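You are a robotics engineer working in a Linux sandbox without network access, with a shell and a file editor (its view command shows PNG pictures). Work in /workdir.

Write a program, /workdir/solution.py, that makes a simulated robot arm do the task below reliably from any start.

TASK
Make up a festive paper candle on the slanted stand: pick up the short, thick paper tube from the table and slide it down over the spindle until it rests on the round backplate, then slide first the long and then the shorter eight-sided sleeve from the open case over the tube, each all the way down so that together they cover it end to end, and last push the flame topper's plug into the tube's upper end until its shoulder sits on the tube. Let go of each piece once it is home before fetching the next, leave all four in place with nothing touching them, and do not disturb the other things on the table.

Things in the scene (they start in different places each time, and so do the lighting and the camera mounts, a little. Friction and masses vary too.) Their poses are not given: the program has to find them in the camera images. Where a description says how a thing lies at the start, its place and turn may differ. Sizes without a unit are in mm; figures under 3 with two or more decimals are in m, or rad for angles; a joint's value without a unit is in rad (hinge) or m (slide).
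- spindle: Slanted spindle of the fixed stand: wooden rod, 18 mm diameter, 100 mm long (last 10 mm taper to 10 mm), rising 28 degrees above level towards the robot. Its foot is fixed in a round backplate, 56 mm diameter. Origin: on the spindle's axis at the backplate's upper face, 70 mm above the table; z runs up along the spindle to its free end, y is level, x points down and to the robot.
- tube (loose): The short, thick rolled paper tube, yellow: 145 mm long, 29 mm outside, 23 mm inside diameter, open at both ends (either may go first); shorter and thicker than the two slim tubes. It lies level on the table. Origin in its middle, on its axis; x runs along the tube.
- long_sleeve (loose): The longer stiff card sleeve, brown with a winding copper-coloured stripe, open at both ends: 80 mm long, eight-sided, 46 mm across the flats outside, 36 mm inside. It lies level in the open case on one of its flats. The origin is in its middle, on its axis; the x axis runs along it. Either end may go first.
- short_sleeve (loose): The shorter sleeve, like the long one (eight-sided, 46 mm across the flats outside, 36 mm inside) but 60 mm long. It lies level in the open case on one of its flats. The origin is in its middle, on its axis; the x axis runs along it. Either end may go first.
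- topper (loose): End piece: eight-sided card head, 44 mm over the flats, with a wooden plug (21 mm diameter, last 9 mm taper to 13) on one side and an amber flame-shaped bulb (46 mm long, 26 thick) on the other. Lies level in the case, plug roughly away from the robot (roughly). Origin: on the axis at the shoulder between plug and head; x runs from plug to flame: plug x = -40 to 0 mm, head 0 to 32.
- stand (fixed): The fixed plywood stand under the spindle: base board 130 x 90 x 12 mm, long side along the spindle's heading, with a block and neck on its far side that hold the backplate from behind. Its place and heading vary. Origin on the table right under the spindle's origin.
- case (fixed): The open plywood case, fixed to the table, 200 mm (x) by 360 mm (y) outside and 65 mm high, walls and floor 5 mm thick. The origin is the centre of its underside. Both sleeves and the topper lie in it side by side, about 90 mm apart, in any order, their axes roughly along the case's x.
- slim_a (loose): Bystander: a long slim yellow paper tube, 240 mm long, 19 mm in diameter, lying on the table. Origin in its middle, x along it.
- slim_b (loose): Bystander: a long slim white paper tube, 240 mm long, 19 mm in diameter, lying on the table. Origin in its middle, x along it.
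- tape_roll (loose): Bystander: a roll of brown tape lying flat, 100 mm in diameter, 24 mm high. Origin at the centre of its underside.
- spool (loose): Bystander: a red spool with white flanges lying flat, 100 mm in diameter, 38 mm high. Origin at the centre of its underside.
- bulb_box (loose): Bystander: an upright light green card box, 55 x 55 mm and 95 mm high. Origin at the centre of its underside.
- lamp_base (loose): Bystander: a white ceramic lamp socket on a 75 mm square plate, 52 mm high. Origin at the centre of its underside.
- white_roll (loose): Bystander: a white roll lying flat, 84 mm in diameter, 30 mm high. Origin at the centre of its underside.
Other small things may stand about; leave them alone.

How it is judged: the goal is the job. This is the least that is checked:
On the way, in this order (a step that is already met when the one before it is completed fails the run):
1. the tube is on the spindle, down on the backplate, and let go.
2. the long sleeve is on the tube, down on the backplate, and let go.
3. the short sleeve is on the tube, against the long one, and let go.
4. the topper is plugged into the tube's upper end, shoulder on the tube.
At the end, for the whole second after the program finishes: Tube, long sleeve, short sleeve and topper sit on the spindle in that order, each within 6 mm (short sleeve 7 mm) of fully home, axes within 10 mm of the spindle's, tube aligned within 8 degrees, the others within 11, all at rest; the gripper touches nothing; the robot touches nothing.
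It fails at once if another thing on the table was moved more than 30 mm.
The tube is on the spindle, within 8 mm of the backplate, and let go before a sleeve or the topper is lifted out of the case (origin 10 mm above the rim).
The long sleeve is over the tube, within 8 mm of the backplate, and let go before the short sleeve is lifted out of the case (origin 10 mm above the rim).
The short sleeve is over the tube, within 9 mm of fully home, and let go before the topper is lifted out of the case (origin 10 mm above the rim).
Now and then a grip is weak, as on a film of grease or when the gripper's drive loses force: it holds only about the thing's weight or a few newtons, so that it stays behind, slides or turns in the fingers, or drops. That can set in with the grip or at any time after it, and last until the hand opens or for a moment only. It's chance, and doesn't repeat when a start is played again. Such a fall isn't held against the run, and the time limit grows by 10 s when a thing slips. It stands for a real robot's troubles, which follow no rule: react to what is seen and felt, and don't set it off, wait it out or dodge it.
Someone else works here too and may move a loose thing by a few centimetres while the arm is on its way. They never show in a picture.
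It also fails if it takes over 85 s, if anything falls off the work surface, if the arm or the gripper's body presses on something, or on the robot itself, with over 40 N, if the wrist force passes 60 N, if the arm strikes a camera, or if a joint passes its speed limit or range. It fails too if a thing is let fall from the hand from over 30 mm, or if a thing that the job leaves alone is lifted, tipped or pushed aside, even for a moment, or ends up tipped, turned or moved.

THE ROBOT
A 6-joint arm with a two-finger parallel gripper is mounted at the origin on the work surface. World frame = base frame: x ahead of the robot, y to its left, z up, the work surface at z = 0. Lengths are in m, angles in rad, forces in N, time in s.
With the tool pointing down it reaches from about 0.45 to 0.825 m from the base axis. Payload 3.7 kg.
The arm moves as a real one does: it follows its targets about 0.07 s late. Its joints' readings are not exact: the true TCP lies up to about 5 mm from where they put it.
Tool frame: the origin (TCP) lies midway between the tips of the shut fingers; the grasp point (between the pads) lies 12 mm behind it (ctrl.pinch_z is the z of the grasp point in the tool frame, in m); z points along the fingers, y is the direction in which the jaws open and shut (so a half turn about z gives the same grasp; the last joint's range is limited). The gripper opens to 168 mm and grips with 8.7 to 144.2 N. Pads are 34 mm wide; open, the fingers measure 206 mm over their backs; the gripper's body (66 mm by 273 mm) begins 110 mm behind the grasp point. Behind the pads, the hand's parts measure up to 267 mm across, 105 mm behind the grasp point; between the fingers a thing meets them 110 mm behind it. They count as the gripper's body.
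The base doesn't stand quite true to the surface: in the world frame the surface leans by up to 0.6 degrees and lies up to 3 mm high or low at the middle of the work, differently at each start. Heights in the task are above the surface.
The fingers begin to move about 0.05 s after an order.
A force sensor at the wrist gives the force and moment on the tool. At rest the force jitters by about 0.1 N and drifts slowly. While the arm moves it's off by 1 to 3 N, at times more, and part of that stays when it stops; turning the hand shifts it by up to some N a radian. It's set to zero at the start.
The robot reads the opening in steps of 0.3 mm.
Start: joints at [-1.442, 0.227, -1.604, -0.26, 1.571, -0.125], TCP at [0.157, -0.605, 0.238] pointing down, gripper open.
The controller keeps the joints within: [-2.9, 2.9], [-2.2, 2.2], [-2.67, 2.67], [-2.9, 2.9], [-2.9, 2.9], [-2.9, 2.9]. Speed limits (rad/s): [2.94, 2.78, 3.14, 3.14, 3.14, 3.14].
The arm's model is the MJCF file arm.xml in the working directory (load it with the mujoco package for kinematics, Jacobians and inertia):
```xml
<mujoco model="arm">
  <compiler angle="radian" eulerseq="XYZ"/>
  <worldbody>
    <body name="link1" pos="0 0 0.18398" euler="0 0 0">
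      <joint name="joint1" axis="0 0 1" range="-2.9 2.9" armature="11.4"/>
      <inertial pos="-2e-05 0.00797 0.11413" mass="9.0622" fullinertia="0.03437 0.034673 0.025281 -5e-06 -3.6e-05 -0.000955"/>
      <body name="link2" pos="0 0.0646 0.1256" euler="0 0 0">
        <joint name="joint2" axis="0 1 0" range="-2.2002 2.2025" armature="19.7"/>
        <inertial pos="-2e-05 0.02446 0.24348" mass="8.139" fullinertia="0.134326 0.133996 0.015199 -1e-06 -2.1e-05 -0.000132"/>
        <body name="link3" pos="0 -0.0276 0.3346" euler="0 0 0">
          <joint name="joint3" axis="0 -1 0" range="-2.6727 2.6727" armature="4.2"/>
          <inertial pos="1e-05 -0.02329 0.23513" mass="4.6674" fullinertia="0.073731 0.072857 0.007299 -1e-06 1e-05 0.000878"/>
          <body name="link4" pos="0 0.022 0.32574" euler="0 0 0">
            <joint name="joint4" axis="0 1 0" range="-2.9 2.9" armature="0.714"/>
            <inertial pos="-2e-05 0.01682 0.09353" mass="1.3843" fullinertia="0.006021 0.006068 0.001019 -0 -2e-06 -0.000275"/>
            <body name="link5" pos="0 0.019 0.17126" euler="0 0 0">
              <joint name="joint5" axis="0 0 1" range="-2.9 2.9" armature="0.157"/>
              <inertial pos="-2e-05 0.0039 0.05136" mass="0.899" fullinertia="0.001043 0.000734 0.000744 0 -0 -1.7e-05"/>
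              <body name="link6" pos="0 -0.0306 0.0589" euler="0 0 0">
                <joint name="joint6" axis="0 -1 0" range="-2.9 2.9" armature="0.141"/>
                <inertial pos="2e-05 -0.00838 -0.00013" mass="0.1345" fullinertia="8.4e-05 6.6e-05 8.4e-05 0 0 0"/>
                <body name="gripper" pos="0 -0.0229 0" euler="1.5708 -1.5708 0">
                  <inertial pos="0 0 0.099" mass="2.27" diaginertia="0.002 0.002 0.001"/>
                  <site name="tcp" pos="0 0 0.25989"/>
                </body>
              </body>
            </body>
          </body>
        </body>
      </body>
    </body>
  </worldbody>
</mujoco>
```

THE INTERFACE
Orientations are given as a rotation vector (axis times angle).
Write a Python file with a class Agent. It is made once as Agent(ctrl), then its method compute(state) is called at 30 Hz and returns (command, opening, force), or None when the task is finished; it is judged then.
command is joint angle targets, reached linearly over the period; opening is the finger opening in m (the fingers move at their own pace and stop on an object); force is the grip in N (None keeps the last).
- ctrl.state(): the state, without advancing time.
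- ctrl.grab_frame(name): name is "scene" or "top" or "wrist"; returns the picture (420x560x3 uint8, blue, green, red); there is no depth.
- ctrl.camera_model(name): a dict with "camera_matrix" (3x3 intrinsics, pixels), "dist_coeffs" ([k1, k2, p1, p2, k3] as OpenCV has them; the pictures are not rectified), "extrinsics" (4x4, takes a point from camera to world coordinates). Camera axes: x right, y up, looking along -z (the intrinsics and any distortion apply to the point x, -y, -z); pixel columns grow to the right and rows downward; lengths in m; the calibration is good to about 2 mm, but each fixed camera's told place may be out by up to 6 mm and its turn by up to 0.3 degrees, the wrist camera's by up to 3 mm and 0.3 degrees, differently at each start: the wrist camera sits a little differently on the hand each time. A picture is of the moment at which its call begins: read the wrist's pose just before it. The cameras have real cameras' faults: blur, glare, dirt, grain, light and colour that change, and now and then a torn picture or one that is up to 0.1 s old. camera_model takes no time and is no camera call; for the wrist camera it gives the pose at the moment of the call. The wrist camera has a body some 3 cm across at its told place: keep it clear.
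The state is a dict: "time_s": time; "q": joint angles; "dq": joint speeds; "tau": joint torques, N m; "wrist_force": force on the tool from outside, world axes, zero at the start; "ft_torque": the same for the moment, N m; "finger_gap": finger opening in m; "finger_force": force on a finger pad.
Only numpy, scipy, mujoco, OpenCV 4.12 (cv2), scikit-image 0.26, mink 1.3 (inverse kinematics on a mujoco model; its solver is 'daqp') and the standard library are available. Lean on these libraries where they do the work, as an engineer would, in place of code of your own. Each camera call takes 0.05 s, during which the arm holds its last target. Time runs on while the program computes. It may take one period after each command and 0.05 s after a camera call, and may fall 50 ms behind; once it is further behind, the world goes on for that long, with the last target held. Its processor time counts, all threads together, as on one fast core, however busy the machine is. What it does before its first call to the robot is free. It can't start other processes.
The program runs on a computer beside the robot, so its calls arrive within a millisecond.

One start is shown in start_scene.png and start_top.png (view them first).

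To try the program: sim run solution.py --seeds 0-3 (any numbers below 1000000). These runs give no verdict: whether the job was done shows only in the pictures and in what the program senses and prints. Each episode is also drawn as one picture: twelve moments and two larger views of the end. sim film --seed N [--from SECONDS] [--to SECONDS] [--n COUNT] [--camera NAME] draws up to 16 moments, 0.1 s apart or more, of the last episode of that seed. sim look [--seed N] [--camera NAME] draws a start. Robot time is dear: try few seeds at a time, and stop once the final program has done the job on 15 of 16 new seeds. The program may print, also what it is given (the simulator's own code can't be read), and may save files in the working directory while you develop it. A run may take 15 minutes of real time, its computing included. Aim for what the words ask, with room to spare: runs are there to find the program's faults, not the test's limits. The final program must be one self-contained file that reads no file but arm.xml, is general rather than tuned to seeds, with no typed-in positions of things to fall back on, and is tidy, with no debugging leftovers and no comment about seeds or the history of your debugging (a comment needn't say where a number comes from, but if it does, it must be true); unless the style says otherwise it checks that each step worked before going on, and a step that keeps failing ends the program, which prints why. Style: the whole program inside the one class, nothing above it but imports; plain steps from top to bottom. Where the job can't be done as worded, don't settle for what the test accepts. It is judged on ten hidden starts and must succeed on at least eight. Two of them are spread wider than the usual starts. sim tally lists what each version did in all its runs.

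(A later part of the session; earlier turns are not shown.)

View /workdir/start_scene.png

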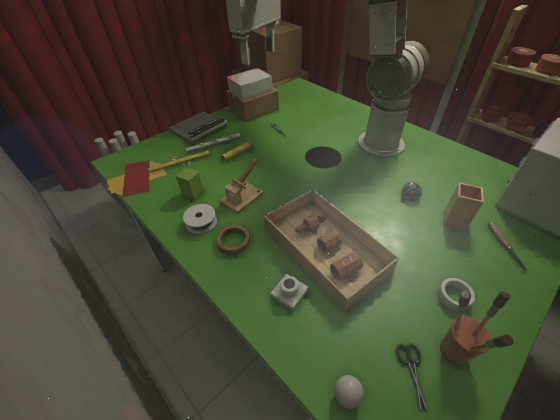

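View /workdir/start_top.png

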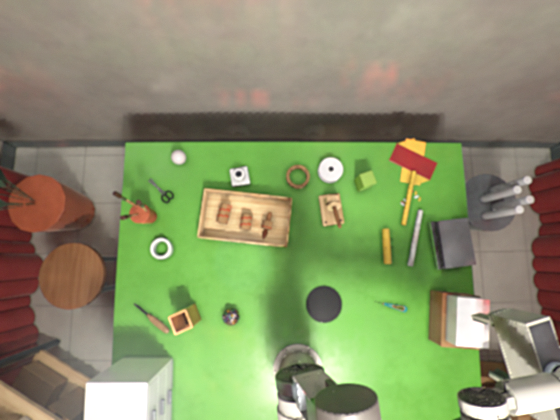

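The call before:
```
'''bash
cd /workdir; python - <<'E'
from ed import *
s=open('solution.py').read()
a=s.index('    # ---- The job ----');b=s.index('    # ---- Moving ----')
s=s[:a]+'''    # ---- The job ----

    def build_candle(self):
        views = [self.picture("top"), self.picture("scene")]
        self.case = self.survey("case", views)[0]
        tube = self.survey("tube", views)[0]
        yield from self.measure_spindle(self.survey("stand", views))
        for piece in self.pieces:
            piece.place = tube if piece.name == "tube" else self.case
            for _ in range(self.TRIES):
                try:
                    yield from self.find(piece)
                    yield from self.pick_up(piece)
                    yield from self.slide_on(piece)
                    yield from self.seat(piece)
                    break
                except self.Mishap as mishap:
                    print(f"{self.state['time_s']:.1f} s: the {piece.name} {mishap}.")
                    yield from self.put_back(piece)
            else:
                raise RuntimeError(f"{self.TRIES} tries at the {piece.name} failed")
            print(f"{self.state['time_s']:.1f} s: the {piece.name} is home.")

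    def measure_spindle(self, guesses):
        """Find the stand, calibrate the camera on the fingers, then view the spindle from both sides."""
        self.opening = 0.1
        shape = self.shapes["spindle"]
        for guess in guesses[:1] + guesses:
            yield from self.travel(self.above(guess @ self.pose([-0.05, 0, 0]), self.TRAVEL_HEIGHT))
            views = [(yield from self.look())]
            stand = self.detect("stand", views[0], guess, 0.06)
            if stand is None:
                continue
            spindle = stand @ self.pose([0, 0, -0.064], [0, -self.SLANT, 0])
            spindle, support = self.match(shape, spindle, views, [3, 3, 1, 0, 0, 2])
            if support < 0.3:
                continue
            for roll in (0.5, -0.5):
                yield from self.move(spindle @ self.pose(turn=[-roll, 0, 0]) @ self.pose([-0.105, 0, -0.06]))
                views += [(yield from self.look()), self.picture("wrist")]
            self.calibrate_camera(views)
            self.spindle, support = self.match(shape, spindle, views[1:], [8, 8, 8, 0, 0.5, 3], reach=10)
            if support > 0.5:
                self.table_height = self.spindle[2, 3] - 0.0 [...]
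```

```text
seed 2: ran (31.16 s, 2.02 s of it while the program computed)
  peaks : {'wrist_N': 12.7, 'joint_speed': 0.55}; upsets: ['tube was moved 19 mm at 6.9 s']
    17.9 s: the tube is home.
    26.0 s: the long sleeve shifted in the fingers.
    Stopped: the point [ 0.6 -0.1  0.1] is out of reach.
seed 3: ran (83.01 s, 6.39 s of it while the program computed)
  peaks : {'wrist_N': 28.04, 'joint_speed': 0.54}; upsets: ['tube was moved 25 mm at 4.4 s']
    17.6 s: the tube is home.
    26.4 s: the long sleeve shifted in the fingers.
    28.7 s: the long sleeve shifted in the fingers.
    34.3 s: the long sleeve is home.
    41.1 s: the short sleeve shifted in the fingers.
    46.7 s: the short sleeve is home.
    56.0 s: the topper shifted in the fingers.
    57.8 s: the topper shifted in the fingers.
    59.7 s: the topper shifted in the fingers.
    59.7 s: the topper did not go on.
    74.3 s: the topper shifted in the fingers.
    76.4 s: the topper shifted in the fingers.
    81.5 s: the topper is home.
seed 4: ran (61.72 s, 2.62 s of it while the program computed)
  peaks : {'wrist_N': 25.45, 'joint_speed': 0.62}
    17.8 s: the tube is home.
    29.3 s: the long sleeve is home.
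    37.3 s: the short sleeve shifted in the fingers.
    38.6 s: the short sleeve shifted in the fingers.
    43.5 s: the short sleeve is 6 mm short.
    48.4 s: the short sleeve is 4 mm short.
    53.3 s: the short sleeve is 6 mm short.
    58.2 s: the short sleeve is 4 mm short.
    Stopped: the short sleeve will not go all the way home.
seed 5: ran (20.43 s, 1.73 s of it while the program computed)
  peaks : {'wrist_N': 16.31, 'joint_speed': 0.58}
    12.1 s: the tube shifted in the fingers.
    15.2 s: the tube shifted in the fingers.
    Stopped: the point [ 0.7 -0.   0.1] is out of reach.
seed 6: ran (53.93 s, 2.68 s of it while the program computed)
  peaks : {'wrist_N': 22.98, 'joint_speed': 0.61}
    12.8 s: the tube shifted in the fingers.
    17.7 s: the tube is home.
    29.6 s: the long sleeve is home.
    40.9 s: the short sleeve is home.
    52.6 s: the topper is home.
seed 7: ran (59.43 s, 4.12 s of it while the program computed)
  peaks : {'wrist_N': 16.72, 'joint_speed': 0.55}
    18.0 s: the tube is home.
    26.6 s: the long sleeve shifted in the fingers.
    32.3 s: the long sleeve is home.
    35.3 s: the short sleeve is no longer where it was.
    40.3 s: the short sleeve shifted in the fingers.
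    43.9 s: the short sleeve shifted in the fingers.
    45.5 s: the short sleeve shifted in the fingers.
    47.6 s: the short sleeve shifted in the fingers.
    47.6 s: the short sleeve did not go on.
    55.3 s: the short sleeve is no longer where it was.
    58.1 s: the short sleeve is no longer where it was.
    Stopped: 4 tries at the short sleeve failed.
seed 2 drawn, picture: /workdir/pics/film_29_2.png
seed 3 drawn, picture: /workdir/pics/film_29_3.png
seed 4 drawn, picture: /workdir/pics/film_29_4.png
seed 5 drawn, picture: /workdir/pics/film_29_5.png
seed 6 drawn, picture: /workdir/pics/film_29_6.png
seed 7 drawn, picture: /workdir/pics/film_29_7.png
6 run
== 2
 2.6 fit stand v[2] sup 0.92 [-1.4 0.5 3.5] [0. 0. 2.1]
 2.6 fit spindle v[2] sup 0.96 [0.3 0.6 0.4] [ 0. -0. 0.1]
 5.5 fit ? v[2, 3, 4, 5, 6] sup 0.81 [-1.3 0.3 -0.6] [0. 0. 0.]
 5.5 fit spindle v[3, 4, 5, 6] sup 0.96 [ 1.6 -0.6 -3.5] [ 0. -0. -0.4]
 7.4 fit tube v[7] sup 0.98 [-0.6 1. 2.3] [ 0. 0. -1.6]
 9.3 fit tube v[8] sup 0.84 [-0.9 0.3 2.3] [ 0. 0. -1.6]
 10.6 gap 27.7 20.0 [-0.4 -0. -6.6]
 11.5 fit tube v[9] sup 0.88 [-0.3 0.4 1.1] [-0. -1.9 -0.1]
 12.7 fit tube v[10] sup 0.86 [-0.4 0.4 2.2] [ 0. -3. -0.]
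 14.6 fit tube v[11] sup 0.87 [-0.3 0.4 1.3] [-0. -2.3 -0.1]
 15.7 home True 1.7
 17.9 fit ? v[12] sup 0.97 [-0.3 0.1 0.1] [-1. 0. 0.]
 17.9 seen short 0.3
 19.3 fit long sleeve v[13] sup 0.98 [-1.2 -0.9 1.7] [0. 0. 1.]
 20.6 fit long sleeve v[14] sup 0.97 [-1.4 -0.3 2.1] [0. 0. 1.3]
 21.9 gap 45.8 20.0 [ -0.6 -0. -14.9]
 22.8 fit long sleeve v[15] sup 0.98 [-0.3 0.3 0.9] [0.1 0.6 0.1]
 23.9 fit long sleeve v[16] sup 0.98 [ 0.2 0.2 -0.3] [ 0. -0.2 0.1]
 25.7 fit long sleeve v[17] sup 0.71 [ 0.3 0.2 -1.3] [ 0.2 -3.3 -0. ]
 25.7 fit long sleeve v[17] sup 0.61 [ 0.6 0.2 -0.5] [-0.4 0.2 0.1]
 25.7 fit long sleeve v[17] sup 0.41 [0.1 0.2 0.1] [ 0.1 0.3 -0. ]
 25.7 fit long sleeve v[17] sup 0.50 [ 1. 0.3 -1.1] [ 0.1 -2.4 0.1]
 25.7 fit long sleeve v[17] sup 0.37 [-2.5 0.2 0. ] [ 0.1 -0.1 0. ]
 25.7 fit long sleeve v[17] sup 0.77 [ 1. 0.2 -3.4] [ 0.2 5.1 -0. ]
 25.7 fit long sleeve v[17] sup 0.81 [ 1.2 0.1 -5.2] [0.4 1.7 0. ]
 25.7 fit long sleeve v[17] sup 0.54 [-0.1 0.1 -3.9] [ 0.3 0.4 -0. ]
 25.7 fit long sleeve v[17] sup 0.65 [ 4. 0.5 -0.3] [ 0.3 -0.1 0.1]
 25.7 fit long sleeve v[17] sup 0.48 [-0.6 0.1 -2.7] [ 0.2 1. -0. ]
 25.7 fit long sleeve v[17] sup 0.82 [-1.1 0.2 2.8] [-0.2 -3.3 0.1]
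 25.7 fit long sleeve v[17] sup 0.67 [ 1.4 0. -1.4] [0.1 1.1 0. ]
 25.7 fit long sleeve v[17] sup 0.52 [-4.3 0.3 5. ] [ 0.1 -1.6 -0. ]
 25.7 fit long sleeve v[17] sup 0.60 [-0.2 -0.2 -1.4] [ 0.1 -0.3 -0. ]
 25.7 fit long sleeve v[17] sup 0.44 [-4.4 0.2 4.8] [-0.5 0.4 -0. ]
 26.0 fit long sleeve v[18] sup 0.71 [ 0.3 0.2 -1.8] [ 0.3 -3.9 -0. ]
 26.0 fit long sleeve v[18] sup 0.72 [ 0.5 0.3 -1.1] [-0.3 -1.2 0.1]
 26.0 fit long sleeve v[18] sup 0.41 [1.2 0.1 0.3] [ 0.2 0.3 -0. ]
 26.0 fit long sleeve v[18] sup 0.64 [ 1. 0.3 -1.4] [-0.2 -1.9 0.1]
 26.0 fit long sleeve v[18] sup 0.41 [-1.8 0.2 -0.2] [ 0.1 -1.1 -0. ]
 26.0 fit long sleeve v[18] sup 0.75 [ 0.9 0.2 -3.6] [ 0.2 4.9 -0. ]
 26.0 fit long sleeve v[18] sup 0.61 [ 1.7 0.1 -5.1] [0.4 3.4 0.1]
 26.0 fit long sleeve v[18] sup 0.43 [ 0.2 0.1 -3.8] [ 0.3 0.4 -0. ]
 26.0 fit long sleeve v[18] sup 0.67 [ 3.9 0.5 -0.3] [0.2 0.2 0.1]
 26.0 fit long sleeve v[18] sup 0.44 [-0. 0.1 -2.9] [ 0.2 0.6 -0. ]
 26.0 fit long sleeve v[18] sup 0.79 [-1.1 0.2 2.8] [ 0. -3.1 0.1]
 26.0 fit long sleeve v[18] sup 0.64 [ 1.1 0.1 -1.4] [-0.1 0.2 0.1]
 26.0 fit long sleeve v[18] sup 0.44 [-2.8 0.2 4.9] [ 0.3 -1.3 -0.1]
 26.0 fit long sleeve v[18] sup 0.56 [ 0.1 -0.3 -1.7] [ 0. 0.5 -0. ]
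 26.0 fit long sleeve v[18] sup 0.45 [-3. 0.3 4.1] [-0.4 -0.6 -0. ]
 28.0 fit long sleeve v[19] sup 0.67 [-0.4 0.2 0.2] [-0.1 -2.9 0.1]
 28.0 fit long sleeve v[19] sup 0.62 [ 0.3 0.2 -1.7] [-0.1 -0.5 0. ]
 28.0 fit long sleeve v[19] sup 0.35 [0.7 0.1 2.1] [ 0.1 -2.6 0.1]
 28.0 fit long sleeve v[19] sup 0.53 [-2.7 0.4 -1.1] [-0.1 -0.2 0.1]
 28.0 fit long sleeve v[19] sup 0.47 [-0.7 0.1 2.3] [ 0.1 -2.5 -0. ]
 28.0 fit long sleeve v[19] sup 0.56 [ 0.3 0.1 -3. ] [0.1 1.5 0. ]
 28.0 fit long sleeve v[19] sup 0.62 [ 1.1 0.1 -3.4] [0.2 2.5 0.1]
 28.0 fit long sleeve v[19] sup 0.48 [ 2.8 0.1 -1.4] [0.1 1.2 0. ]
 28.0 fit long sleeve v[19] sup 0.59 [-1.2 0.7 -0. ] [-0. -0.9 0. ]
 28.0 fit long sleeve v[19] sup 0.43 [ 1.1 0.1 -0.9] [ 0.2 -1.4 0. ]
 28.0 fit long sleeve v[19] sup 0.57 [-0.4 0.2 2.3] [-0.4 -2.2 -0. ]
 28.0 fit long sleeve v[19] sup 0.56 [ 1.8 0. -1.3] [ 0.1 -0.7 0.1]
 28.0 fit long sleeve v[19] sup 0.40 [-5.3 0.2 6.1] [-0.1 -4.1 0.1]
 28.0 fit long sleeve v[19] sup 0.37 [-0.2 -0.9 -2.3] [-0.2 -0.5 -0. ]
 28.0 fit long sleeve v[19] sup 0.35 [-4.9 0.1 3.1] [-0.3 -7.4 0.1]
 29.5 home True 3.8
== 3
 2.5 fit stand v[2] sup 0.92 [-0.8 -0.8 4.4] [ 0. 0. -3.]
 2.5 fit spindle v[2] sup 0.79 [0.2 0.4 0.3] [ 0. -0. -0.1]
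 5.1 fit ? v[2, 3, 4, 5, 6] sup 0.84 [ 1. -0.1 -1.2] [ 0. 0. -0.2]
 5.1 fit spindle v[3, 4, 5, 6] sup 0.94 [ 0. 0.5 -0.9] [0. 0.1 0.2]
 7.0 fit tube v[7] sup 0.98 [ 1.6 0.2 -1. ] [ 0. 0. -1.7]
 8.9 fit tube v[8] sup 0.97 [-1.2 0.2 -0.8] [ 0. 0. -1.8]
 10.2 gap 27.7 20.0 [-0.1 -0. -6.6]
 11.1 fit tube v[9] sup 0.97 [0.2 0.3 0.8] [-0. 0. 0.1]
 12.4 fit tube v[10] sup 0.97 [0.2 0.3 0.3] [-0. 0.4 0.1]
 14.2 fit tube v[11] sup 0.87 [-2.1 0.3 -1.3] [-0. -1.9 -0. ]
 15.5 home True 0.4
 17.6 fit ? v[12] sup 0.97 [-0.3 -0.1 0.7] [10.6 0.2 0. ]
 17.6 seen short 0.3
 19.3 fit long sleeve v[13] sup 0.87 [0.5 0.6 0.6] [ 0. 0. -1.9]
 20.7 fit long sleeve v[14] sup 0.89 [-0.6 -1. 0.7] [ 0. 0. -1.8]
 21.9 gap 45.8 19.9 [ -0.6 0. -14.8]
 22.9 fit long sleeve v[15] sup 0.92 [-0.1 0.3 -0.5] [-0. -0.1 -0.1]
 24.3 fit long sleeve v[16] sup 0.98 [ 0.1 0.1 -0.5] [ 0.2 -0.4 0. ]
 26.1 fit long sleeve v[17] sup 0.60 [ 0.4 0.1 -1.2] [ 0.2 -0.1 0.1]
 26.1 fit long sleeve v[17] sup 0.37 [-0.4 0.2 -2.8] [-0.1 -2.2 0. ]
 26.1 fit long sleeve v[17] sup 0.41 [-0.3 0.1 -0.9] [0. 0.4 0.1]
 26.1 fit long sleeve v[17] sup 0.63 [ 2.1 0.4 -1. ] [-0.2 -0.1 0. ]
 26.1 fit long sleeve v[17] sup 0.36 [-0. 0. -1.1] [ 0.5 -0.6 0. ]
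 26.1 fit long sleeve v[17] sup 0.55 [ 1.1 0. -5.7] [ 0.2 4.1 -0. ]
 26.1 fit long sleeve v[17] sup 0.45 [ 2. 0.1 -6.6] [ 0.2 4.8 -0. ]
 26.1 fit long sleeve v[17] sup 0.42 [ 0.7 -0. -5.5] [0.4 2.9 0. ]
 26.1 fit long sleeve v[17] sup 0.61 [ 5.5 0.6 -0.7] [0.2 0.5 0. ]
 26.1 fit long sleeve v[17] sup 0.30 [ 0.3 0. -4.7] [0.3 0.5 0.1]
 26.1 fit long sleeve v[17] sup 0.66 [-0.8 0.1 2.3] [ 0.2 -3.1 0.1]
 26.1 fit long sleeve v[17] sup 0.39 [-0.4 0.3 -0.4] [-0.2 -1.4 0. ]
 26.1 fit long sleeve v[17] sup 0.41 [-1.8 0.1 3. ] [-0.1 -2.7 0. ]
 26.1 fit long sleeve v[17] sup 0.43 [0.4 0.3 0.2] [-0.1 -0. 0. ]
 26.1 fit long sleeve v[17] sup 0.44 [-1.3 0.1 2.6] [-0.1 -0.3 -0.1]
 26.4 fit long sleeve v[18] sup 0.59 [ 0.3 0.1 -0.9] [0.1 1.1 0. ]
 26.4 fit long sleeve v[18] sup 0.38 [-0.6 0.2 -2.8] [-0.1 -1.5 0.1]
 26.4 fit long sleeve v[18] sup 0.42 [-0.3 0.1 -0.9] [-0.3 0.2 0. ]
 26.4 fit long sleeve v[18] sup 0.60 [ 2.1 0.4 -1.2] [-0.2 -0.2 0. ]
 26.4 fit long sleeve v[18] sup 0.37 [ 0.1 0. -0.7] [ 0.3 -0.4 -0. ]
 26.4 fit long sleeve v[18] sup 0.64 [ 1. 0. -5.6] [ 0.2 4.3 -0.1]
 26.4 fit long sleeve v[18] sup 0.51 [ 2. -0. -6.5] [0.2 4.1 0. ]
 26.4 fit long sleeve v[18] sup 0.42 [ 0.9 -0.1 -5.7] [0.3 1.1 0.1]
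 26.4 fit long sleeve v[18] sup 0.50 [ 4.6 0.5 -0.3] [0.3 2. 0.1]
 26.4 fit long sleeve v[18] sup 0.43 [ 1.3 -0. -4.3] [ 0.2 0.2 -0. ]
 26.4 fit long sleeve v[18] sup 0.65 [-0.9 0.1 2.4] [ 0.3 -3.2 0.1]
 26.4 fit long sleeve v[18] sup 0.39 [0. 0.3 0. ] [-0.1 -1.4 0. ]
 26.4 fit long sleeve v[18] sup 0.29 [-2.3 0.1 2.9] [ 0. -2.8 0.1]
 26.4 fit long sleeve v[18] sup 0.40 [0.5 0.5 0.2] [-0. -1.2 0. ]
 26.4 fit long sleeve v[18] sup 0.38 [0.1 0.1 2.4] [ 0. -1.6 -0. ]
 28.4 fit long sleeve v[19] sup 0.57 [-0.9 -0. -0.3] [ 0. -1.5 0.1]
 28.4 fit long sleeve v[19] sup 0.70 [-0.8 0.2 2.2] [-0. 4.3 0. ]
 28.4 fit long sleeve v[19] sup 0.42 [2.1 0.1 0.2] [0.1 1.4 0. ]
 28.4 fit long sleeve v[19] sup 0.53 [4.9 0. 0.1] [0.3 1. 0.1]
 28.4 fit long sleeve v[19] sup 0.40 [-2.5 0.2 -0.3] [ 0.1 -1.2 0. ]
 28.4 fit long sleeve v[19] sup 0.52 [-2.4 -0.2 -3.3] [0.3 2.4 0.1]
 28.4 fit long sleeve v[19] sup 0.63 [-0.8 0.1 -2.1] [ 0.1 -0.5 -0.1]
 28.4 fit long sleeve v[19] sup 0.44 [ 0.4 0.1 -3.7] [ 0.1 -0.6 -0.1]
 28.4 fit long sleeve v[19] sup 0.46 [ 1.3 -0.1 -3.6] [ 0.2 1. -0. ]
 28.4 fit long sleeve v[19] sup 0.28 [-0.7 0.1 -1.9] [ 0.1 -0.4 0. ]
 28.4 fit long sleeve v[19] sup 0.34 [-1.8 0.3 3.8] [-0.5 -2.1 -0. ]
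 28.4 fit long sleeve v[19] sup 0.71 [-2. 0.1 2. ] [ 0.1 -3. 0. ]
 28.4 fit long sleeve v[19] sup 0.46 [0.3 0.1 3.9] [-0.1 0.1 0. ]
 28.4 fit long sleeve v[19] sup 0.53 [-0.2 0.2 -0.3] [-0.1 -1.1 0.1]
 28.4 fit long sleeve v[19] sup 0.32 [-3. 0.2 2.3] [-0. -1.2 0.1]
 28.7 fit long sleeve v[20] sup 0.60 [-0.3 -0.1 -0.1] [-0. -3.7 0. ]
 28.7 fit long sleeve v[20] sup 0.76 [-0.9 0.2 2.1] [ 0. 4.3 -0. ]
 28.7 fit long sleeve v[20] sup 0.32 [1.8 0.1 1.5] [-0.1 2.4 -0. ]
 28.7 fit long sleeve v[20] sup 0.33 [ 4.6 0. -0.5] [ 0.2 -1.3 0.1]
 28.7 fit long sleeve v[20] sup 0.30 [-3.3 0. 1.1] [-0.1 -1.2 0. ]
 28.7 fit long sleeve v[20] sup 0.42 [-1.7 -0.1 -2.5] [ 0.1 2.1 -0. ]
 28.7 fit long sleeve v[20] sup 0.56 [-0.9 0.1 -2.1] [ 0.1 -0.5 -0.1]
 28.7 fit long sleeve v[20] sup 0.44 [ 0.3 -0. -2.6] [-0.1 -0.9 -0.1]
 28.7 fit long sleeve v[20] sup 0.57 [ 3. -0.2 -5. ] [0.3 2.8 0. ]
 28.7 fit long sleeve v[20] sup 0.27 [ 0. -0.1 -1.2] [ 0.1 0.1 -0. ]
 28.7 fit long sleeve v[20] sup 0.40 [-0.7 0.2 4.2] [-0.3 -2. 0. ]
 28.7 fit long sleeve v[20] sup 0.74 [-2. 0.1 1.7] [ 0.1 -3.2 -0. ]
 28.7 fit long sleeve v[20] sup 0.51 [-0.2 0.1 3.8] [-0.5 -0.1 0. ]
 28.7 fit long sleeve v[20] sup 0.53 [-0.1 0.3 -0.3] [ 0. -1.3 0. ]
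 28.7 fit long sleeve v[20] sup 0.25 [-1.1 0.1 2.9] [-0.2 -0.3 -0. ]
 30.6 fit long sleeve v[21] sup 0.62 [-0.2 0.2 0.6] [-0. 1. 0.]
 30.6 fit long sleeve v[21] sup 0.37 [-0.1 0.2 -0.6] [-0.2 -4.5 0. ]
 30.6 fit long sleeve v[21] sup 0.46 [-0.9 -0.1 -0. ] [ 0.1 -2.2 -0. ]
 30.6 fit long sleeve v[21] sup 0.55 [4.4 0.4 0.2] [-0.1 -0.2 0.1]
 30.6 fit long sleeve v[21] sup 0.44 [1.3 0.1 1. ] [ 0. -0.8 0. ]
 30.6 fit long sleeve v[21] sup 0.55 [ 0.7 -0. -3.7] [ 0.2 -0.8 -0.1]
 30.6 fit long sleeve v[21] sup 0.41 [ 4.3 0. -4.1] [ 0.2 5. -0.1]
 30.6 fit long sleeve v[21] sup 0.50 [-0.8 0. -1.7] [ 0.1 1. -0. ]
 30.6 fit long sleeve v[21] sup 0.00 [ 0.5 -0. 0. ] [0. 0.1 0. ]
 30.6 fit long sleeve v[21] sup 0.39 [ 1.1 -0. -2.6] [0.2 1. 0. ]
 30.6 fit long sleeve v[21] sup 0.56 [-0.9 0.1 0.9] [-0. -1.2 -0. ]
 30.6 fit long sleeve v[21] sup 0.52 [ 0.8 0.2 -1.1] [-0.2 -2.5 0.1]
 30.6 fit long sleeve v[21] sup 0.34 [-2.8 0.3 4.4] [-0.3 -2.9 0. ]
 30.6 fit long sleeve v[21] sup 0.32 [ 2.3 -0.1 0.3] [ 0.1 0. -0. ]
 30.6 fit long sleeve v[21] sup 0.48 [2.2 0.1 4.3] [-0.3 -0.2 0. ]
 32.2 home True -0.4
 34.3 fit ? v[22] sup 0.98 [-0.8 0.2 -0. ] [-1. -0. -0.2]
 34.3 seen short 0.8
 35.9 fit short sleeve v[23] sup 0.89 [ 0.4 -0.6 1.6] [0. 0. 0.]
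 37.3 fit short sleeve v[24] sup 0.95 [-0.9 -0.2 0.6] [0. 0. 0.1]
 38.5 gap 45.8 20.0 [ -0.3 0. -15. ]
 39.5 fit short sleeve v[25] sup 0.96 [0.5 0.3 1.7] [0.1 0.5 0.1]
 41.1 fit short sleeve v[26] sup 0.97 [1.4 0.2 4.6] [ 0.1 -0.3 0.1]
 41.1 fit short sleeve v[27] sup 0.96 [1.6 0.2 4.1] [ 0.1 -0.4 0.1]
 43.0 fit short sleeve v[28] sup 0.56 [-0.1 0.1 0.7] [0.1 1.8 0. ]
 43.0 fit short sleeve v[28] sup 0.53 [-0.9 0.5 -0.4] [ 0. -1.7 0. ]
 43.0 fit short sleeve v[28] sup 0.44 [-0.2 -0. 0.5] [ 0.1 -0.3 -0.1]
 43.0 fit short sleeve v[28] sup 0.28 [ 1.2 -0.1 0.1] [ 0.1 -0.5 -0. ]
 43.0 fit short sleeve v[28] sup 0.54 [ 0.4 -0. -0.4] [-0.4 -3.4 0.1]
 43.0 fit short sleeve v[28] sup 0.47 [ 1.5 -0.1 -2.1] [ 0.2 0.9 -0. ]
 43.0 fit short sleeve v[28] sup 0.57 [ 2. 0. -2.1] [0.1 2.1 0. ]
 43.0 fit short sleeve v[28] sup 0.41 [ 0.4 -0.2 -1.9] [ 0.1 -1.4 -0. ]
 43.0 fit short sleeve v[28] sup 0.31 [ 5.2 0.2 -0.2] [ 0.1 0.2 -0. ]
 43.0 fit short sleeve v[28] sup 0.48 [ 0.3 0. -2.9] [-0. 0.3 0. ]
 43.0 fit short sleeve v[28] sup 0.65 [-0.6 0. 0.1] [ 0.2 -3. 0.1]
 43.0 fit short sleeve v[28] sup 0.56 [ 2.3 0.2 -1.1] [-0.1 -0.4 0.1]
 43.0 fit short sleeve v[28] sup 0.49 [-2.9 0.1 4.9] [ 0.1 0.4 -0.1]
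 43.0 fit short sleeve v[28] sup 0.28 [-1.3 0.2 -0.2] [-0. 0.1 0. ]
 43.0 fit short sleeve v[28] sup 0.46 [-1.9 0.2 3.7] [-0.7 1.8 -0.1]
 43.2 fit short sleeve v[29] sup 0.61 [-0.1 0.1 0.6] [0.1 1.2 0. ]
 43.2 fit short sleeve v[29] sup 0.41 [-1.3 0.6 -0.6] [-0.1 -1.1 0.1]
 43.2 fit short sleeve v[29] sup 0.42 [-0.1 -0.1 0.6] [ 0.1 -0.4 -0. ]
 43.2 fit short sleeve v[29] sup 0.33 [ 1.1 -0. 0.1] [ 0.1 -0.2 -0. ]
< truncated lines 252-622 >
...7 0. ] [-1.3 0. -0. ]
 29.6 seen short 0.7
 31.0 fit short sleeve v[21] sup 0.90 [ 0.5 -0.3 0.8] [ 0. 0. -1.3]
 32.4 fit short sleeve v[22] sup 0.76 [-0.7 -0.7 1.9] [ 0. 0. -0.6]
 33.6 gap 45.8 19.9 [ -0.6 0. -14.9]
 34.5 fit short sleeve v[23] sup 0.96 [ 0. -0.1 0.3] [ 0.1 -0.9 -0.1]
 35.8 fit short sleeve v[24] sup 0.96 [-0.1 -0.1 0.7] [ 0.1 -0.8 -0.2]
 37.7 fit short sleeve v[25] sup 0.91 [-0.3 -0.1 0.9] [ 0.1 -1.5 -0.1]
 38.8 home True 0.3
 40.9 fit ? v[26] sup 0.83 [-0.7 0.1 -0. ] [-0.7 0. 0. ]
 40.9 fit ? v[26] sup 0.83 [1.5 0.1 0. ] [-0.8 0.1 -0. ]
 40.9 fit ? v[26] sup 0.74 [ 0.9 0.2 -0.3] [-0.4 0. -0.1]
 40.9 fit ? v[26] sup 0.60 [0.6 0.1 0.2] [-0.9 -0. -0.1]
 40.9 fit ? v[26] sup 0.73 [-0.2 0. 0.4] [-2.6 -0.2 0.5]
 40.9 fit ? v[26] sup 0.65 [-0.2 -0.3 1.2] [ 0.9 -0.1 -0.1]
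 40.9 fit ? v[26] sup 0.64 [-0.4 -1.7 -0.6] [ 8.6 -0.1 0.7]
 40.9 fit ? v[26] sup 0.63 [-0.4 -0.3 0.6] [-2.2 0. 0.5]
 40.9 fit ? v[26] sup 0.71 [ 0.1 -0.6 0.3] [-1.4 -0.1 0.5]
 40.9 fit ? v[26] sup 0.74 [ 1.8 -0.8 -0.7] [-2.6 -0. -0.1]
 40.9 seen short 0.7
 42.5 fit topper v[27] sup 0.90 [-1.6 -0. 0.2] [0. 0. 0.4]
 44.2 fit topper v[28] sup 0.83 [-1.1 -0.1 1.9] [0. 0. 0.7]
 45.6 gap 43.8 20.0 [ -0.8 0. -13.6]
 46.5 fit topper v[29] sup 0.93 [1. 0.1 1.3] [-0.1 -1.8 -0.1]
 47.5 fit topper v[30] sup 0.95 [ 0.8 -0. 1.7] [-0.3 -1.8 0. ]
 49.4 fit topper v[31] sup 0.84 [ 0. -0. 3.] [ 0. -0.3 -0.1]
 49.4 fit topper v[31] sup 0.57 [-0.2 0.1 1.5] [ 0.3 -1.7 -0. ]
 49.4 fit topper v[31] sup 0.65 [ 0.4 0. -0.1] [ 0. -1.9 0.2]
 49.4 fit topper v[31] sup 0.75 [-0.2 0.5 2.2] [-0.1 2.1 0. ]
 49.4 fit topper v[31] sup 0.65 [ 1.3 0.3 -3. ] [ 0.2 -1.2 0.2]
 49.4 fit topper v[31] sup 0.70 [ 1.2 -0.1 0.4] [-0.1 8.4 0. ]
 49.4 fit topper v[31] sup 0.84 [ 0.1 -0.3 0.2] [-0.1 0.7 -0.1]
 49.4 fit topper v[31] sup 0.66 [-1. 0. -1.1] [ 0.4 -3. -0.3]
 49.4 fit topper v[31] sup 0.76 [-0.2 -0.1 -0.2] [-0.1 2. -0.1]
 49.4 fit topper v[31] sup 0.66 [ 0.5 0.2 -0.5] [ 0.1 0.9 -0. ]
 49.4 fit topper v[31] sup 0.79 [-4.6 -0.2 6.8] [ 0.5 -3.7 0.1]
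 49.4 fit topper v[31] sup 0.75 [-3.3 0.5 4.9] [ 0. -3.2 0.1]
 49.4 fit topper v[31] sup 0.71 [ 0.4 -0.3 -5.1] [ 0.4 1. -0.2]
 49.4 fit topper v[31] sup 0.64 [0.1 0.6 0.5] [-0.1 1. 0.1]
 49.4 fit topper v[31] sup 0.77 [ 0.7 0.4 -2.4] [ 0.4 2.5 -0.1]
 50.5 home True 1.6
 52.6 fit ? v[32] sup 0.89 [-2.8 -0.2 -0. ] [ 1.5 -0.2 0.1]
 52.6 seen short 2.8
== 7
 2.5 fit stand v[2] sup 0.93 [0.5 0.2 1.5] [ 0. 0. -2.8]
 2.5 fit spindle v[2] sup 0.96 [0.7 0.9 0.5] [-0. -0. 0.2]
 5.3 fit ? v[2, 3, 4, 5, 6] sup 0.82 [ 0.5 -0.6 -0.8] [ 0. 0. -0.1]
 5.3 fit spindle v[3, 4, 5, 6] sup 0.97 [ 0.4 -0.1 -2.6] [ 0. -0.3 -0.4]
 7.2 fit tube v[7] sup 0.97 [-0.6 -0.9 1.1] [0. 0. 0.8]
 9.1 fit tube v[8] sup 0.97 [1.1 0.3 0.5] [0. 0. 0.7]
 10.3 gap 27.7 20.0 [-0.3 0. -6.7]
 11.3 fit tube v[9] sup 0.97 [ 0.3 -0.1 3.7] [ 0.1 -0.8 -0.1]
 12.5 fit tube v[10] sup 0.97 [ 0.3 -0.1 4. ] [ 0.1 -0.8 -0.1]
 12.6 fit tube v[11] sup 0.97 [ 0.3 -0.1 3.7] [ 0.1 -0.8 -0.1]
 14.4 fit tube v[12] sup 0.76 [-1.4 -0.1 2.3] [ 0.1 -3.2 -0.1]
 14.4 fit tube v[12] sup 0.18 [ 0.1 -0.1 3.3] [ 0.1 -1.5 -0.1]
 14.4 fit tube v[12] sup 0.30 [-0.4 -0.1 3.8] [ 0.1 -1.5 -0.1]
 14.4 fit tube v[12] sup 0.14 [ 1.9 -0.1 2.8] [ 0.1 -1.8 -0.1]
 14.4 fit tube v[12] sup 0.20 [-0.4 -0.1 4. ] [ 0.1 -1.3 -0.1]
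 14.4 fit tube v[12] sup 0.74 [-1.2 -0.1 -1. ] [-0.2 5.5 -0.2]
 14.4 fit tube v[12] sup 0.19 [ 0.3 -0.1 -2.3] [-0.2 4.4 -0.2]
 14.4 fit tube v[12] sup 0.29 [-0.6 -0.1 -1.2] [-0.2 4.2 -0.3]
 14.4 fit tube v[12] sup 0.15 [-0. -0.2 -2.7] [-0.1 4. -0.2]
 14.4 fit tube v[12] sup 0.25 [-0.7 -0.1 -0.3] [-0.1 3.7 -0.3]
 14.4 fit tube v[12] sup 0.73 [-4.3 -0.3 6. ] [ -0.1 -10.1 0.2]
 14.4 fit tube v[12] sup 0.26 [-2.8 -0.3 7. ] [-0.1 -9.2 0.2]
 14.4 fit tube v[12] sup 0.35 [-2.9 -0.3 6.8] [-0.1 -9.2 0.2]
 14.4 fit tube v[12] sup 0.18 [-3.7 -0.2 6.2] [-0. -8.7 0.2]
 14.4 fit tube v[12] sup 0.34 [-2.7 -0.3 6.7] [-0.2 -8.6 0.3]
 15.9 home True 0.9
 18.0 fit ? v[13] sup 0.97 [-1. -0.9 0. ] [-1.4 -0. -0.1]
 18.0 seen short 1.0
 19.6 fit long sleeve v[14] sup 0.97 [ 1. -0.3 0.1] [0. 0. 1.5]
 21.0 fit long sleeve v[15] sup 0.98 [-0.1 -0.7 -0.2] [0. 0. 1.8]
 22.2 gap 45.8 20.0 [ -0.3 0. -15.1]
 23.2 fit long sleeve v[16] sup 0.92 [ 1.3 0.1 -0.8] [ 0.1 -3.5 0. ]
 23.2 fit long sleeve v[17] sup 0.98 [0.9 0.1 0.3] [ 0.3 -0.6 -0. ]
 24.5 fit long sleeve v[18] sup 0.98 [ 1.2 -0. -1.3] [ 0.2 -0.5 -0.1]
 26.4 fit long sleeve v[19] sup 0.55 [ 1. -0.1 -0.6] [ 0.3 0.6 -0. ]
 26.4 fit long sleeve v[19] sup 0.47 [-0.6 0.1 -2.4] [-0.4 -1.5 0. ]
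 26.4 fit long sleeve v[19] sup 0.29 [ 0.4 -0. -0.6] [-0.1 0.5 -0.1]
 26.4 fit long sleeve v[19] sup 0.55 [ 3.1 0.3 -0.5] [-0.3 0.4 0. ]
 26.4 fit long sleeve v[19] sup 0.30 [ 0.5 -0.1 -0.8] [ 0.1 0.1 -0. ]
 26.4 fit long sleeve v[19] sup 0.61 [ 1.6 -0.1 -4.4] [ 0.3 6.2 -0.1]
 26.4 fit long sleeve v[19] sup 0.33 [ 5.6 -0.2 -7.3] [0.4 3.8 0. ]
 26.4 fit long sleeve v[19] sup 0.32 [ 0.1 -0.2 -4.9] [ 0.2 2.5 -0.1]
 26.4 fit long sleeve v[19] sup 0.20 [ 2.4 0.3 -0.7] [0.1 0.4 0. ]
 26.4 fit long sleeve v[19] sup 0.19 [ 0.4 -0.1 -3.9] [ 0.2 0.9 -0. ]
 26.4 fit long sleeve v[19] sup 0.62 [-0.3 -0.1 2.9] [ 0.4 -2.8 0. ]
 26.4 fit long sleeve v[19] sup 0.34 [ 1.1 0.1 -0. ] [-0.3 -0.5 0. ]
 26.4 fit long sleeve v[19] sup 0.25 [-3.6 0.1 4.8] [-0.2 -0.3 -0.1]
 26.4 fit long sleeve v[19] sup 0.54 [ 2.2 0.2 -0.2] [-0.1 0.1 0. ]
 26.4 fit long sleeve v[19] sup 0.27 [-2.2 -0. 3.7] [-0.2 -0.2 0. ]
 26.6 fit long sleeve v[20] sup 0.52 [ 1. -0.1 -0.8] [ 0.4 0.2 -0. ]
 26.6 fit long sleeve v[20] sup 0.50 [-0.5 0.1 -2.4] [-0.5 -1.7 0. ]
 26.6 fit long sleeve v[20] sup 0.20 [ 0. -0. -0.8] [ 0. 0.4 -0. ]
 26.6 fit long sleeve v[20] sup 0.60 [ 3.7 0.2 -1.1] [-0.1 -1.2 -0. ]
 26.6 fit long sleeve v[20] sup 0.22 [ 1.4 -0. -0.7] [-0. 0.4 -0. ]
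 26.6 fit long sleeve v[20] sup 0.62 [ 1.7 -0.1 -4.6] [ 0. 6.1 -0.1]
 26.6 fit long sleeve v[20] sup 0.38 [ 5.5 -0.1 -7.4] [ 0.2 3.5 -0. ]
 26.6 fit long sleeve v[20] sup 0.40 [ 0.7 -0.2 -5.2] [ 0.2 1.8 -0. ]
 26.6 fit long sleeve v[20] sup 0.23 [ 0.7 0.3 -0.4] [0.2 0.4 0.1]
 26.6 fit long sleeve v[20] sup 0.21 [ 1.4 -0.1 -4.3] [ 0.2 1.1 -0.1]
 26.6 fit long sleeve v[20] sup 0.65 [-0.3 -0.1 2.8] [ 0.5 -2.5 0. ]
 26.6 fit long sleeve v[20] sup 0.53 [ 0.7 0.1 -0.6] [ 0.1 -1.3 -0. ]
 26.6 fit long sleeve v[20] sup 0.21 [-3.3 0. 4.4] [ 0.2 -1.1 -0.1]
 26.6 fit long sleeve v[20] sup 0.48 [ 2.3 0.2 -0.5] [-0.1 -0. 0. ]
 26.6 fit long sleeve v[20] sup 0.31 [-0.2 0.1 2.9] [-0.3 -1.5 -0. ]
 28.6 fit long sleeve v[21] sup 0.56 [-0.3 -0. 0.2] [ 0.3 -2.9 0. ]
 28.6 fit long sleeve v[21] sup 0.46 [ 0. 0.2 -0.5] [-0.6 -0.9 0. ]
 28.6 fit long sleeve v[21] sup 0.29 [-3. -0. 2.4] [ 0.2 -1. -0. ]
 28.6 fit long sleeve v[21] sup 0.47 [ 1.5 0.1 -1.3] [-0. -0.5 0. ]
 28.6 fit long sleeve v[21] sup 0.23 [-0.8 0.1 1.9] [-0.4 -1.8 0. ]
 28.6 fit long sleeve v[21] sup 0.54 [ 0.5 -0. -3.3] [ 0.4 2.7 -0.1]
 28.6 fit long sleeve v[21] sup 0.60 [-2.6 -0. -4.6] [ 0. -0.1 0. ]
 28.6 fit long sleeve v[21] sup 0.33 [-1.4 -0.1 -2.3] [ 0.2 1.2 -0. ]
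 28.6 fit long sleeve v[21] sup 0.55 [-0. 0.3 -0.7] [-0.1 -0.6 0.1]
 28.6 fit long sleeve v[21] sup 0.21 [-0.5 -0.1 -1.3] [ 0. 0.6 -0. ]
 28.6 fit long sleeve v[21] sup 0.46 [ 0.2 -0.1 1.6] [-0.2 -2.1 0. ]
 28.6 fit long sleeve v[21] sup 0.33 [1.7 0. 0.1] [ 0.1 -0.2 -0. ]
 28.6 fit long sleeve v[21] sup 0.29 [-5.7 -0. 5. ] [-0. -3.5 0.1]
 28.6 fit long sleeve v[21] sup 0.42 [ 0.3 -0.7 -1.4] [ 0.2 1.2 -0.1]
 28.6 fit long sleeve v[21] sup 0.35 [-4.1 0.1 6.1] [-0.8 -0.8 -0. ]
 30.0 home True 4.6
 32.3 fit ? v[22] sup 0.98 [-1.3 -0.4 -0.1] [-0.8 -0.4 -0.2]
 32.3 seen short 1.3
 33.9 fit short sleeve v[23] sup 0.99 [-0.8 -0.2 -0.2] [0. 0. 1.5]
 35.3 fit short sleeve v[24] sup 0.48 [ 2.4 1. -3.4] [ 0. 0. -3.8]
 36.8 fit short sleeve v[25] sup 0.69 [-0.2 0. -0.1] [0. 0. 2.]
 38.1 fit short sleeve v[26] sup 0.64 [ 1.5 0.4 -3.4] [ 0. 0. -3.8]
 39.3 gap 45.8 19.9 [ -0.2 0. -15.4]
 40.2 fit short sleeve v[27] sup 0.70 [ 0.6 0.2 -1.4] [-0.2 -1.5 -0. ]
 40.2 fit short sleeve v[27] sup 0.33 [ 0.3 0.2 -0.7] [-0.1 -0.8 0. ]
 40.2 fit short sleeve v[27] sup 0.98 [ 3.6 -0.1 0.7] [ 0.6 0.7 -0.1]
 40.3 fit short sleeve v[28] sup 0.65 [ 0.9 0.2 -1.8] [-0.3 -2.4 0. ]
 40.3 fit short sleeve v[28] sup 0.28 [ 0.3 0.2 -0.4] [ 0.1 -0.7 0. ]
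 40.3 fit short sleeve v[28] sup 0.98 [ 3.8 -0.2 0.6] [ 0.4 -0.5 -0.1]
 41.8 fit short sleeve v[29] sup 0.98 [-0.1 -0.3 0.7] [ 0.5 0.8 -0.1]
 43.7 fit short sleeve v[30] sup 0.59 [-0.1 -0.2 0.6] [ 0.4 1.5 -0.1]
 43.7 fit short sleeve v[30] sup 0.51 [-0.8 0.1 -2.8] [-0.2 -2.4 0. ]
 43.7 fit short sleeve v[30] sup 0.29 [ 1. -0. -1.6] [-0. 0.4 -0.1]
 43.7 fit short sleeve v[30] sup 0.49 [ 2.8 0.2 -1.2] [-0.2 -0.1 0. ]
 43.7 fit short sleeve v[30] sup 0.39 [ 1.3 -0.1 -1.1] [-0.1 -0.3 0. ]
 43.7 fit short sleeve v[30] sup 0.64 [ 1.6 -0.2 -3. ] [-0.1 4.9 -0.1]
 43.7 fit short sleeve v[30] sup 0.56 [ 2.9 -0.2 -5.4] [ 0.3 4. -0.1]
 43.7 fit short sleeve v[30] sup 0.28 [ 1.2 -0.3 -3.2] [ 0.1 0.9 -0. ]
 43.7 fit short sleeve v[30] sup 0.33 [-1.2 0.3 -0.4] [ 0.2 -2.1 -0. ]
 43.7 fit short sleeve v[30] sup 0.38 [-0.5 -0.2 -2.4] [ 0. 1.2 -0. ]
 43.7 fit short sleeve v[30] sup 0.60 [-0.4 -0.2 -0.4] [ 1.1 -4.4 0. ]
 43.7 fit short sleeve v[30] sup 0.27 [ 0.3 0.1 -0.9] [-0.1 -0.7 0. ]
 43.7 fit short sleeve v[30] sup 0.33 [-4.3 0.3 3.8] [-0.5 3.5 -0.2]
 43.7 fit short sleeve v[30] sup 0.56 [ 1.1 0.1 -1.5] [ 0.1 -0.3 0. ]
 43.7 fit short sleeve v[30] sup 0.40 [ 0.4 -0. 1.7] [-0.1 1.2 -0. ]
 43.9 fit short sleeve v[31] sup 0.60 [-0.1 -0.2 0.6] [ 0.4 1.3 -0.1]
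 43.9 fit short sleeve v[31] sup 0.39 [ 0.4 0.1 -2.6] [-0.2 -1.9 0. ]
 43.9 fit short sleeve v[31] sup 0.36 [ 0.7 -0. -1.5] [ 0.2 0.4 -0. ]
 43.9 fit short sleeve v[31] sup 0.53 [ 2.9 0.2 -1.5] [-0.2 -0.1 0. ]
 43.9 fit short sleeve v[31] sup 0.38 [ 0.7 -0.3 -0.2] [-0.1 -2.2 -0. ]
 43.9 fit short sleeve v[31] sup 0.67 [ 1.7 -0.2 -3.2] [ 0. 4.6 -0.2]
 43.9 fit short sleeve v[31] sup 0.49 [ 3.6 -0.3 -5.4] [0.3 2.3 0.1]
 43.9 fit short sleeve v[31] sup 0.24 [ 0.5 -0.3 -3.2] [ 0. 0.5 -0.1]
 43.9 fit short sleeve v[31] sup 0.37 [-1. 0.2 -1. ] [ 0.2 -2.2 -0. ]
 43.9 fit short sleeve v[31] sup 0.30 [-0.2 -0.2 -2.3] [ 0.1 1.7 -0.1]
 43.9 fit short sleeve v[31] sup 0.63 [-0.4 -0.1 -0.3] [ 0.8 -4.2 -0. ]
 43.9 fit short sleeve v[31] sup 0.29 [ 0.6 0.1 -1.5] [0.1 0. 0. ]
 43.9 fit short sleeve v[31] sup 0.29 [-3.7 0.3 3.1] [-0.5 2.9 -0.3]
 43.9 fit short sleeve v[31] sup 0.50 [ 0.9 0.2 -1. ] [ 0.2 -1.3 0. ]
 43.9 fit short sleeve v[31] sup 0.34 [ 0.2 -0.1 1.9] [-0.1 1.3 0. ]
 45.3 fit short sleeve v[32] sup 0.61 [-0.3 -0.2 -0.1] [-0. 1.3 -0.1]
 45.3 fit short sleeve v[32] sup 0.75 [ 0.2 -0. -1.2] [0. 1.8 0. ]
 45.3 fit short sleeve v[32] sup 0.25 [ 2.3 -0.2 -1. ] [ 0. -0.6 -0.1]
 45.3 fit short sleeve v[32] sup 0.50 [ 3.4 0. -1.9] [-0. -0.6 0. ]
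 45.3 fit short sleeve v[32] sup 0.36 [ 1.6 -0.1 -1.3] [-0.1 -0.3 -0.1]
 45.3 fit short sleeve v[32] sup 0.59 [-1.6 -0.1 -2. ] [-0. 1.5 -0.2]
 45.3 fit short sleeve v[32] sup 0.72 [-0.8 -0.1 -5.3] [ 0.3 1.5 -0. ]
 45.3 fit short sleeve v[32] sup 0.31 [-0.1 -0.2 -2.8] [ 0. 0.1 -0.1]
 45.3 fit short sleeve v[32] sup 0.66 [ 2.8 -0.1 -5.6] [0.3 2.4 0. ]
 45.3 fit short sleeve v[32] sup 0.31 [-1.2 -0.2 -2. ] [ 0.1 -1.2 -0. ]
 45.3 fit short sleeve v[32] sup 0.60 [-2.9 -0.1 2.5] [ 0.5 -1.4 -0.1]
 45.3 fit short sleeve v[32] sup 0.69 [ 0.5 -0. 2.5] [ 0.3 -0.7 0.1]
 45.3 fit short sleeve v[32] sup 0.38 [-0. -0. 2.1] [ 0.1 1.3 -0.1]
 45.3 fit short sleeve v[32] sup 0.54 [ 0.7 0.2 -0.7] [-0.1 -1.2 0. ]
 45.3 fit short sleeve v[32] sup 0.39 [-0.1 -0.1 0.1] [ 0. 0.1 -0.1]
 45.5 fit short sleeve v[33] sup 0.69 [-0.5 -0.1 0.5] [ 0.1 2.6 -0.2]
 45.5 fit short sleeve v[33] sup 0.76 [ 0.2 0. -1.5] [ 0.1 1.2 -0. ]
 45.5 fit short sleeve v[33] sup 0.34 [ 3.3 -0.2 -1.1] [ 0.1 -1.3 -0.1]
 45.5 fit short sleeve v[33] sup 0.65 [ 3.9 0.1 -2. ] [ 0. -0.7 0. ]
 45.5 fit short sleeve v[33] sup 0.34 [ 1.5 -0.2 -1. ] [-0.1 -0.5 -0.1]
 45.5 fit short sleeve v[33] sup 0.66 [-1.5 -0.1 -2.5] [ 0.1 2. -0.2]
 45.5 fit short sleeve v[33] sup 0.64 [ 2.2 -0.2 -5.2] [ 0.3 0.8 -0. ]
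 45.5 fit short sleeve v[33] sup 0.34 [ 0.6 -0.2 -3.4] [-0. 1. -0.1]
 45.5 fit short sleeve v[33] sup 0.63 [ 3.2 -0.1 -5.4] [0.3 3.2 0. ]
 45.5 fit short sleeve v[33] sup 0.39 [-1.1 -0.1 -2.1] [ 0. -0.9 -0.1]
 45.5 fit short sleeve v[33] sup 0.63 [-2.9 -0.2 2.6] [ 0.7 -1.3 -0. ]
 45.5 fit short sleeve v[33] sup 0.68 [0.1 0. 2.3] [ 0.2 -1.1 0. ]
 45.5 fit short sleeve v[33] sup 0.41 [0.6 0.1 1.5] [-0.4 1.6 -0.1]
 45.5 fit short sleeve v[33] sup 0.56 [ 0. 0.2 -0.7] [-0.1 -0.7 0. ]
 45.5 fit short sleeve v[33] sup 0.36 [-0.3 -0.1 0.3] [ 0. -0.4 -0. ]
 47.4 fit short sleeve v[34] sup 0.34 [ 3. -0.1 -0.6] [ 0.2 -0.8 0. ]
 47.4 fit short sleeve v[34] sup 0.61 [ 4.2 0.1 -0.8] [-0. -1. -0.]
 47.4 fit short sleeve v[34] sup 0.55 [-0.9 -0.2 2.1] [ 0.3 1.7 -0.1]
 47.4 fit short sleeve v[34] sup 0.31 [ 2.2 0.2 -0.1] [-0.1 -0.8 0. ]
 47.4 fit short sleeve v[34] sup 0.33 [ 1.8 -0. 0.3] [ 0.2 0. -0.1]
 47.4 fit short sleeve v[34] sup 0.57 [ 1.2 -0.1 -4.1] [ 0.2 3. -0.1]
 47.4 fit short sleeve v[34] sup 0.59 [ 4.2 0. -4.7] [ 0.2 2.6 -0. ]
 47.4 fit short sleeve v[34] sup 0.56 [-1.3 -0.1 -1.5] [ 0. 1.7 -0.2]
 47.4 fit short sleeve v[34] sup 0.06 [-3.3 -0. 0.2] [ 0. -1.2 0. ]
 47.4 fit short sleeve v[34] sup 0.33 [ 0.6 -0.1 -2. ] [-0. 0.2 -0.1]
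 47.4 fit short sleeve v[34] sup 0.54 [-1.9 0.1 1.8] [-0.1 -4.3 0. ]
 47.4 fit short sleeve v[34] sup 0.62 [ 0.3 0.2 -0.1] [ 0.2 -1.2 -0. ]
 47.4 fit short sleeve v[34] sup 0.58 [-3.6 -0.1 4. ] [ 0.8 -1.6 -0. ]
 47.4 fit short sleeve v[34] sup 0.29 [-1.6 0.1 -0.4] [-0. -0.1 0. ]
 47.4 fit short sleeve v[34] sup 0.36 [-0.2 0.1 3.2] [-0.4 0.2 -0.1]
 47.6 fit short sleeve v[35] sup 0.35 [ 4.2 -0.1 0.3] [ 0.3 0.9 -0.1]
 47.6 fit short sleeve v[35] sup 0.58 [ 4.2 0.1 -0.8] [-0. -1.1 -0. ]
 47.6 fit short sleeve v[35] sup 0.60 [-0.8 -0.2 2.4] [ 0.2 1.3 -0.2]
 47.6 fit short sleeve v[35] sup 0.13 [-4.2 -0.1 -0.6] [0. 0. 0.]
 47.6 fit short sleeve v[35] sup 0.30 [ 2. -0.1 0.5] [ 0.2 -0.4 -0.1]
 47.6 fit short sleeve v[35] sup 0.54 [-0.2 -0. -4.1] [ 0.2 0.9 -0.1]
 47.6 fit short sleeve v[35] sup 0.64 [ 4.4 -0. -4.8] [ 0.2 3.1 -0. ]
 47.6 fit short sleeve v[35] sup 0.61 [-1.2 -0.2 -1.4] [ 0.1 1.9 -0.2]
 47.6 fit short sleeve v[35] sup 0.06 [-3.2 -0. 0.1] [ 0. -1.3 0. ]
 47.6 fit short sleeve v[35] sup 0.34 [ 0.7 -0.1 -1.8] [-0. 0.4 -0.1]
 47.6 fit short sleeve v[35] sup 0.59 [-1.9 0.1 1.8] [ 0.1 -2.6 0. ]
 47.6 fit short sleeve v[35] sup 0.57 [ 0.2 0.2 -0.4] [ 0.1 -0.4 0. ]
 47.6 fit short sleeve v[35] sup 0.58 [-3.6 -0.1 4. ] [ 0.7 -1.7 -0. ]
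 47.6 fit short sleeve v[35] sup 0.23 [-1.3 -0. -0.4] [-0.1 -0.2 0. ]
 47.6 fit short sleeve v[35] sup 0.37 [-1.3 0.1 3.7] [-0.1 1. -0.2]
 54.0 fit short sleeve v[36] sup 0.78 [ 0.1 0.7 -0.4] [0. 0. 2.2]
 55.3 fit short sleeve v[37] sup 0.50 [ 0.9 0.8 -2.6] [ 0. 0. -3.3]
 56.8 fit short sleeve v[38] sup 0.69 [ 1.6 0.3 -0.2] [ 0. 0. -3.4]
 58.1 fit short sleeve v[39] sup 0.44 [ 1.3 0.4 -2.9] [ 0. 0. -3.2]

real	2m39.957s
user	0m0.061s
sys	0m0.030s
```

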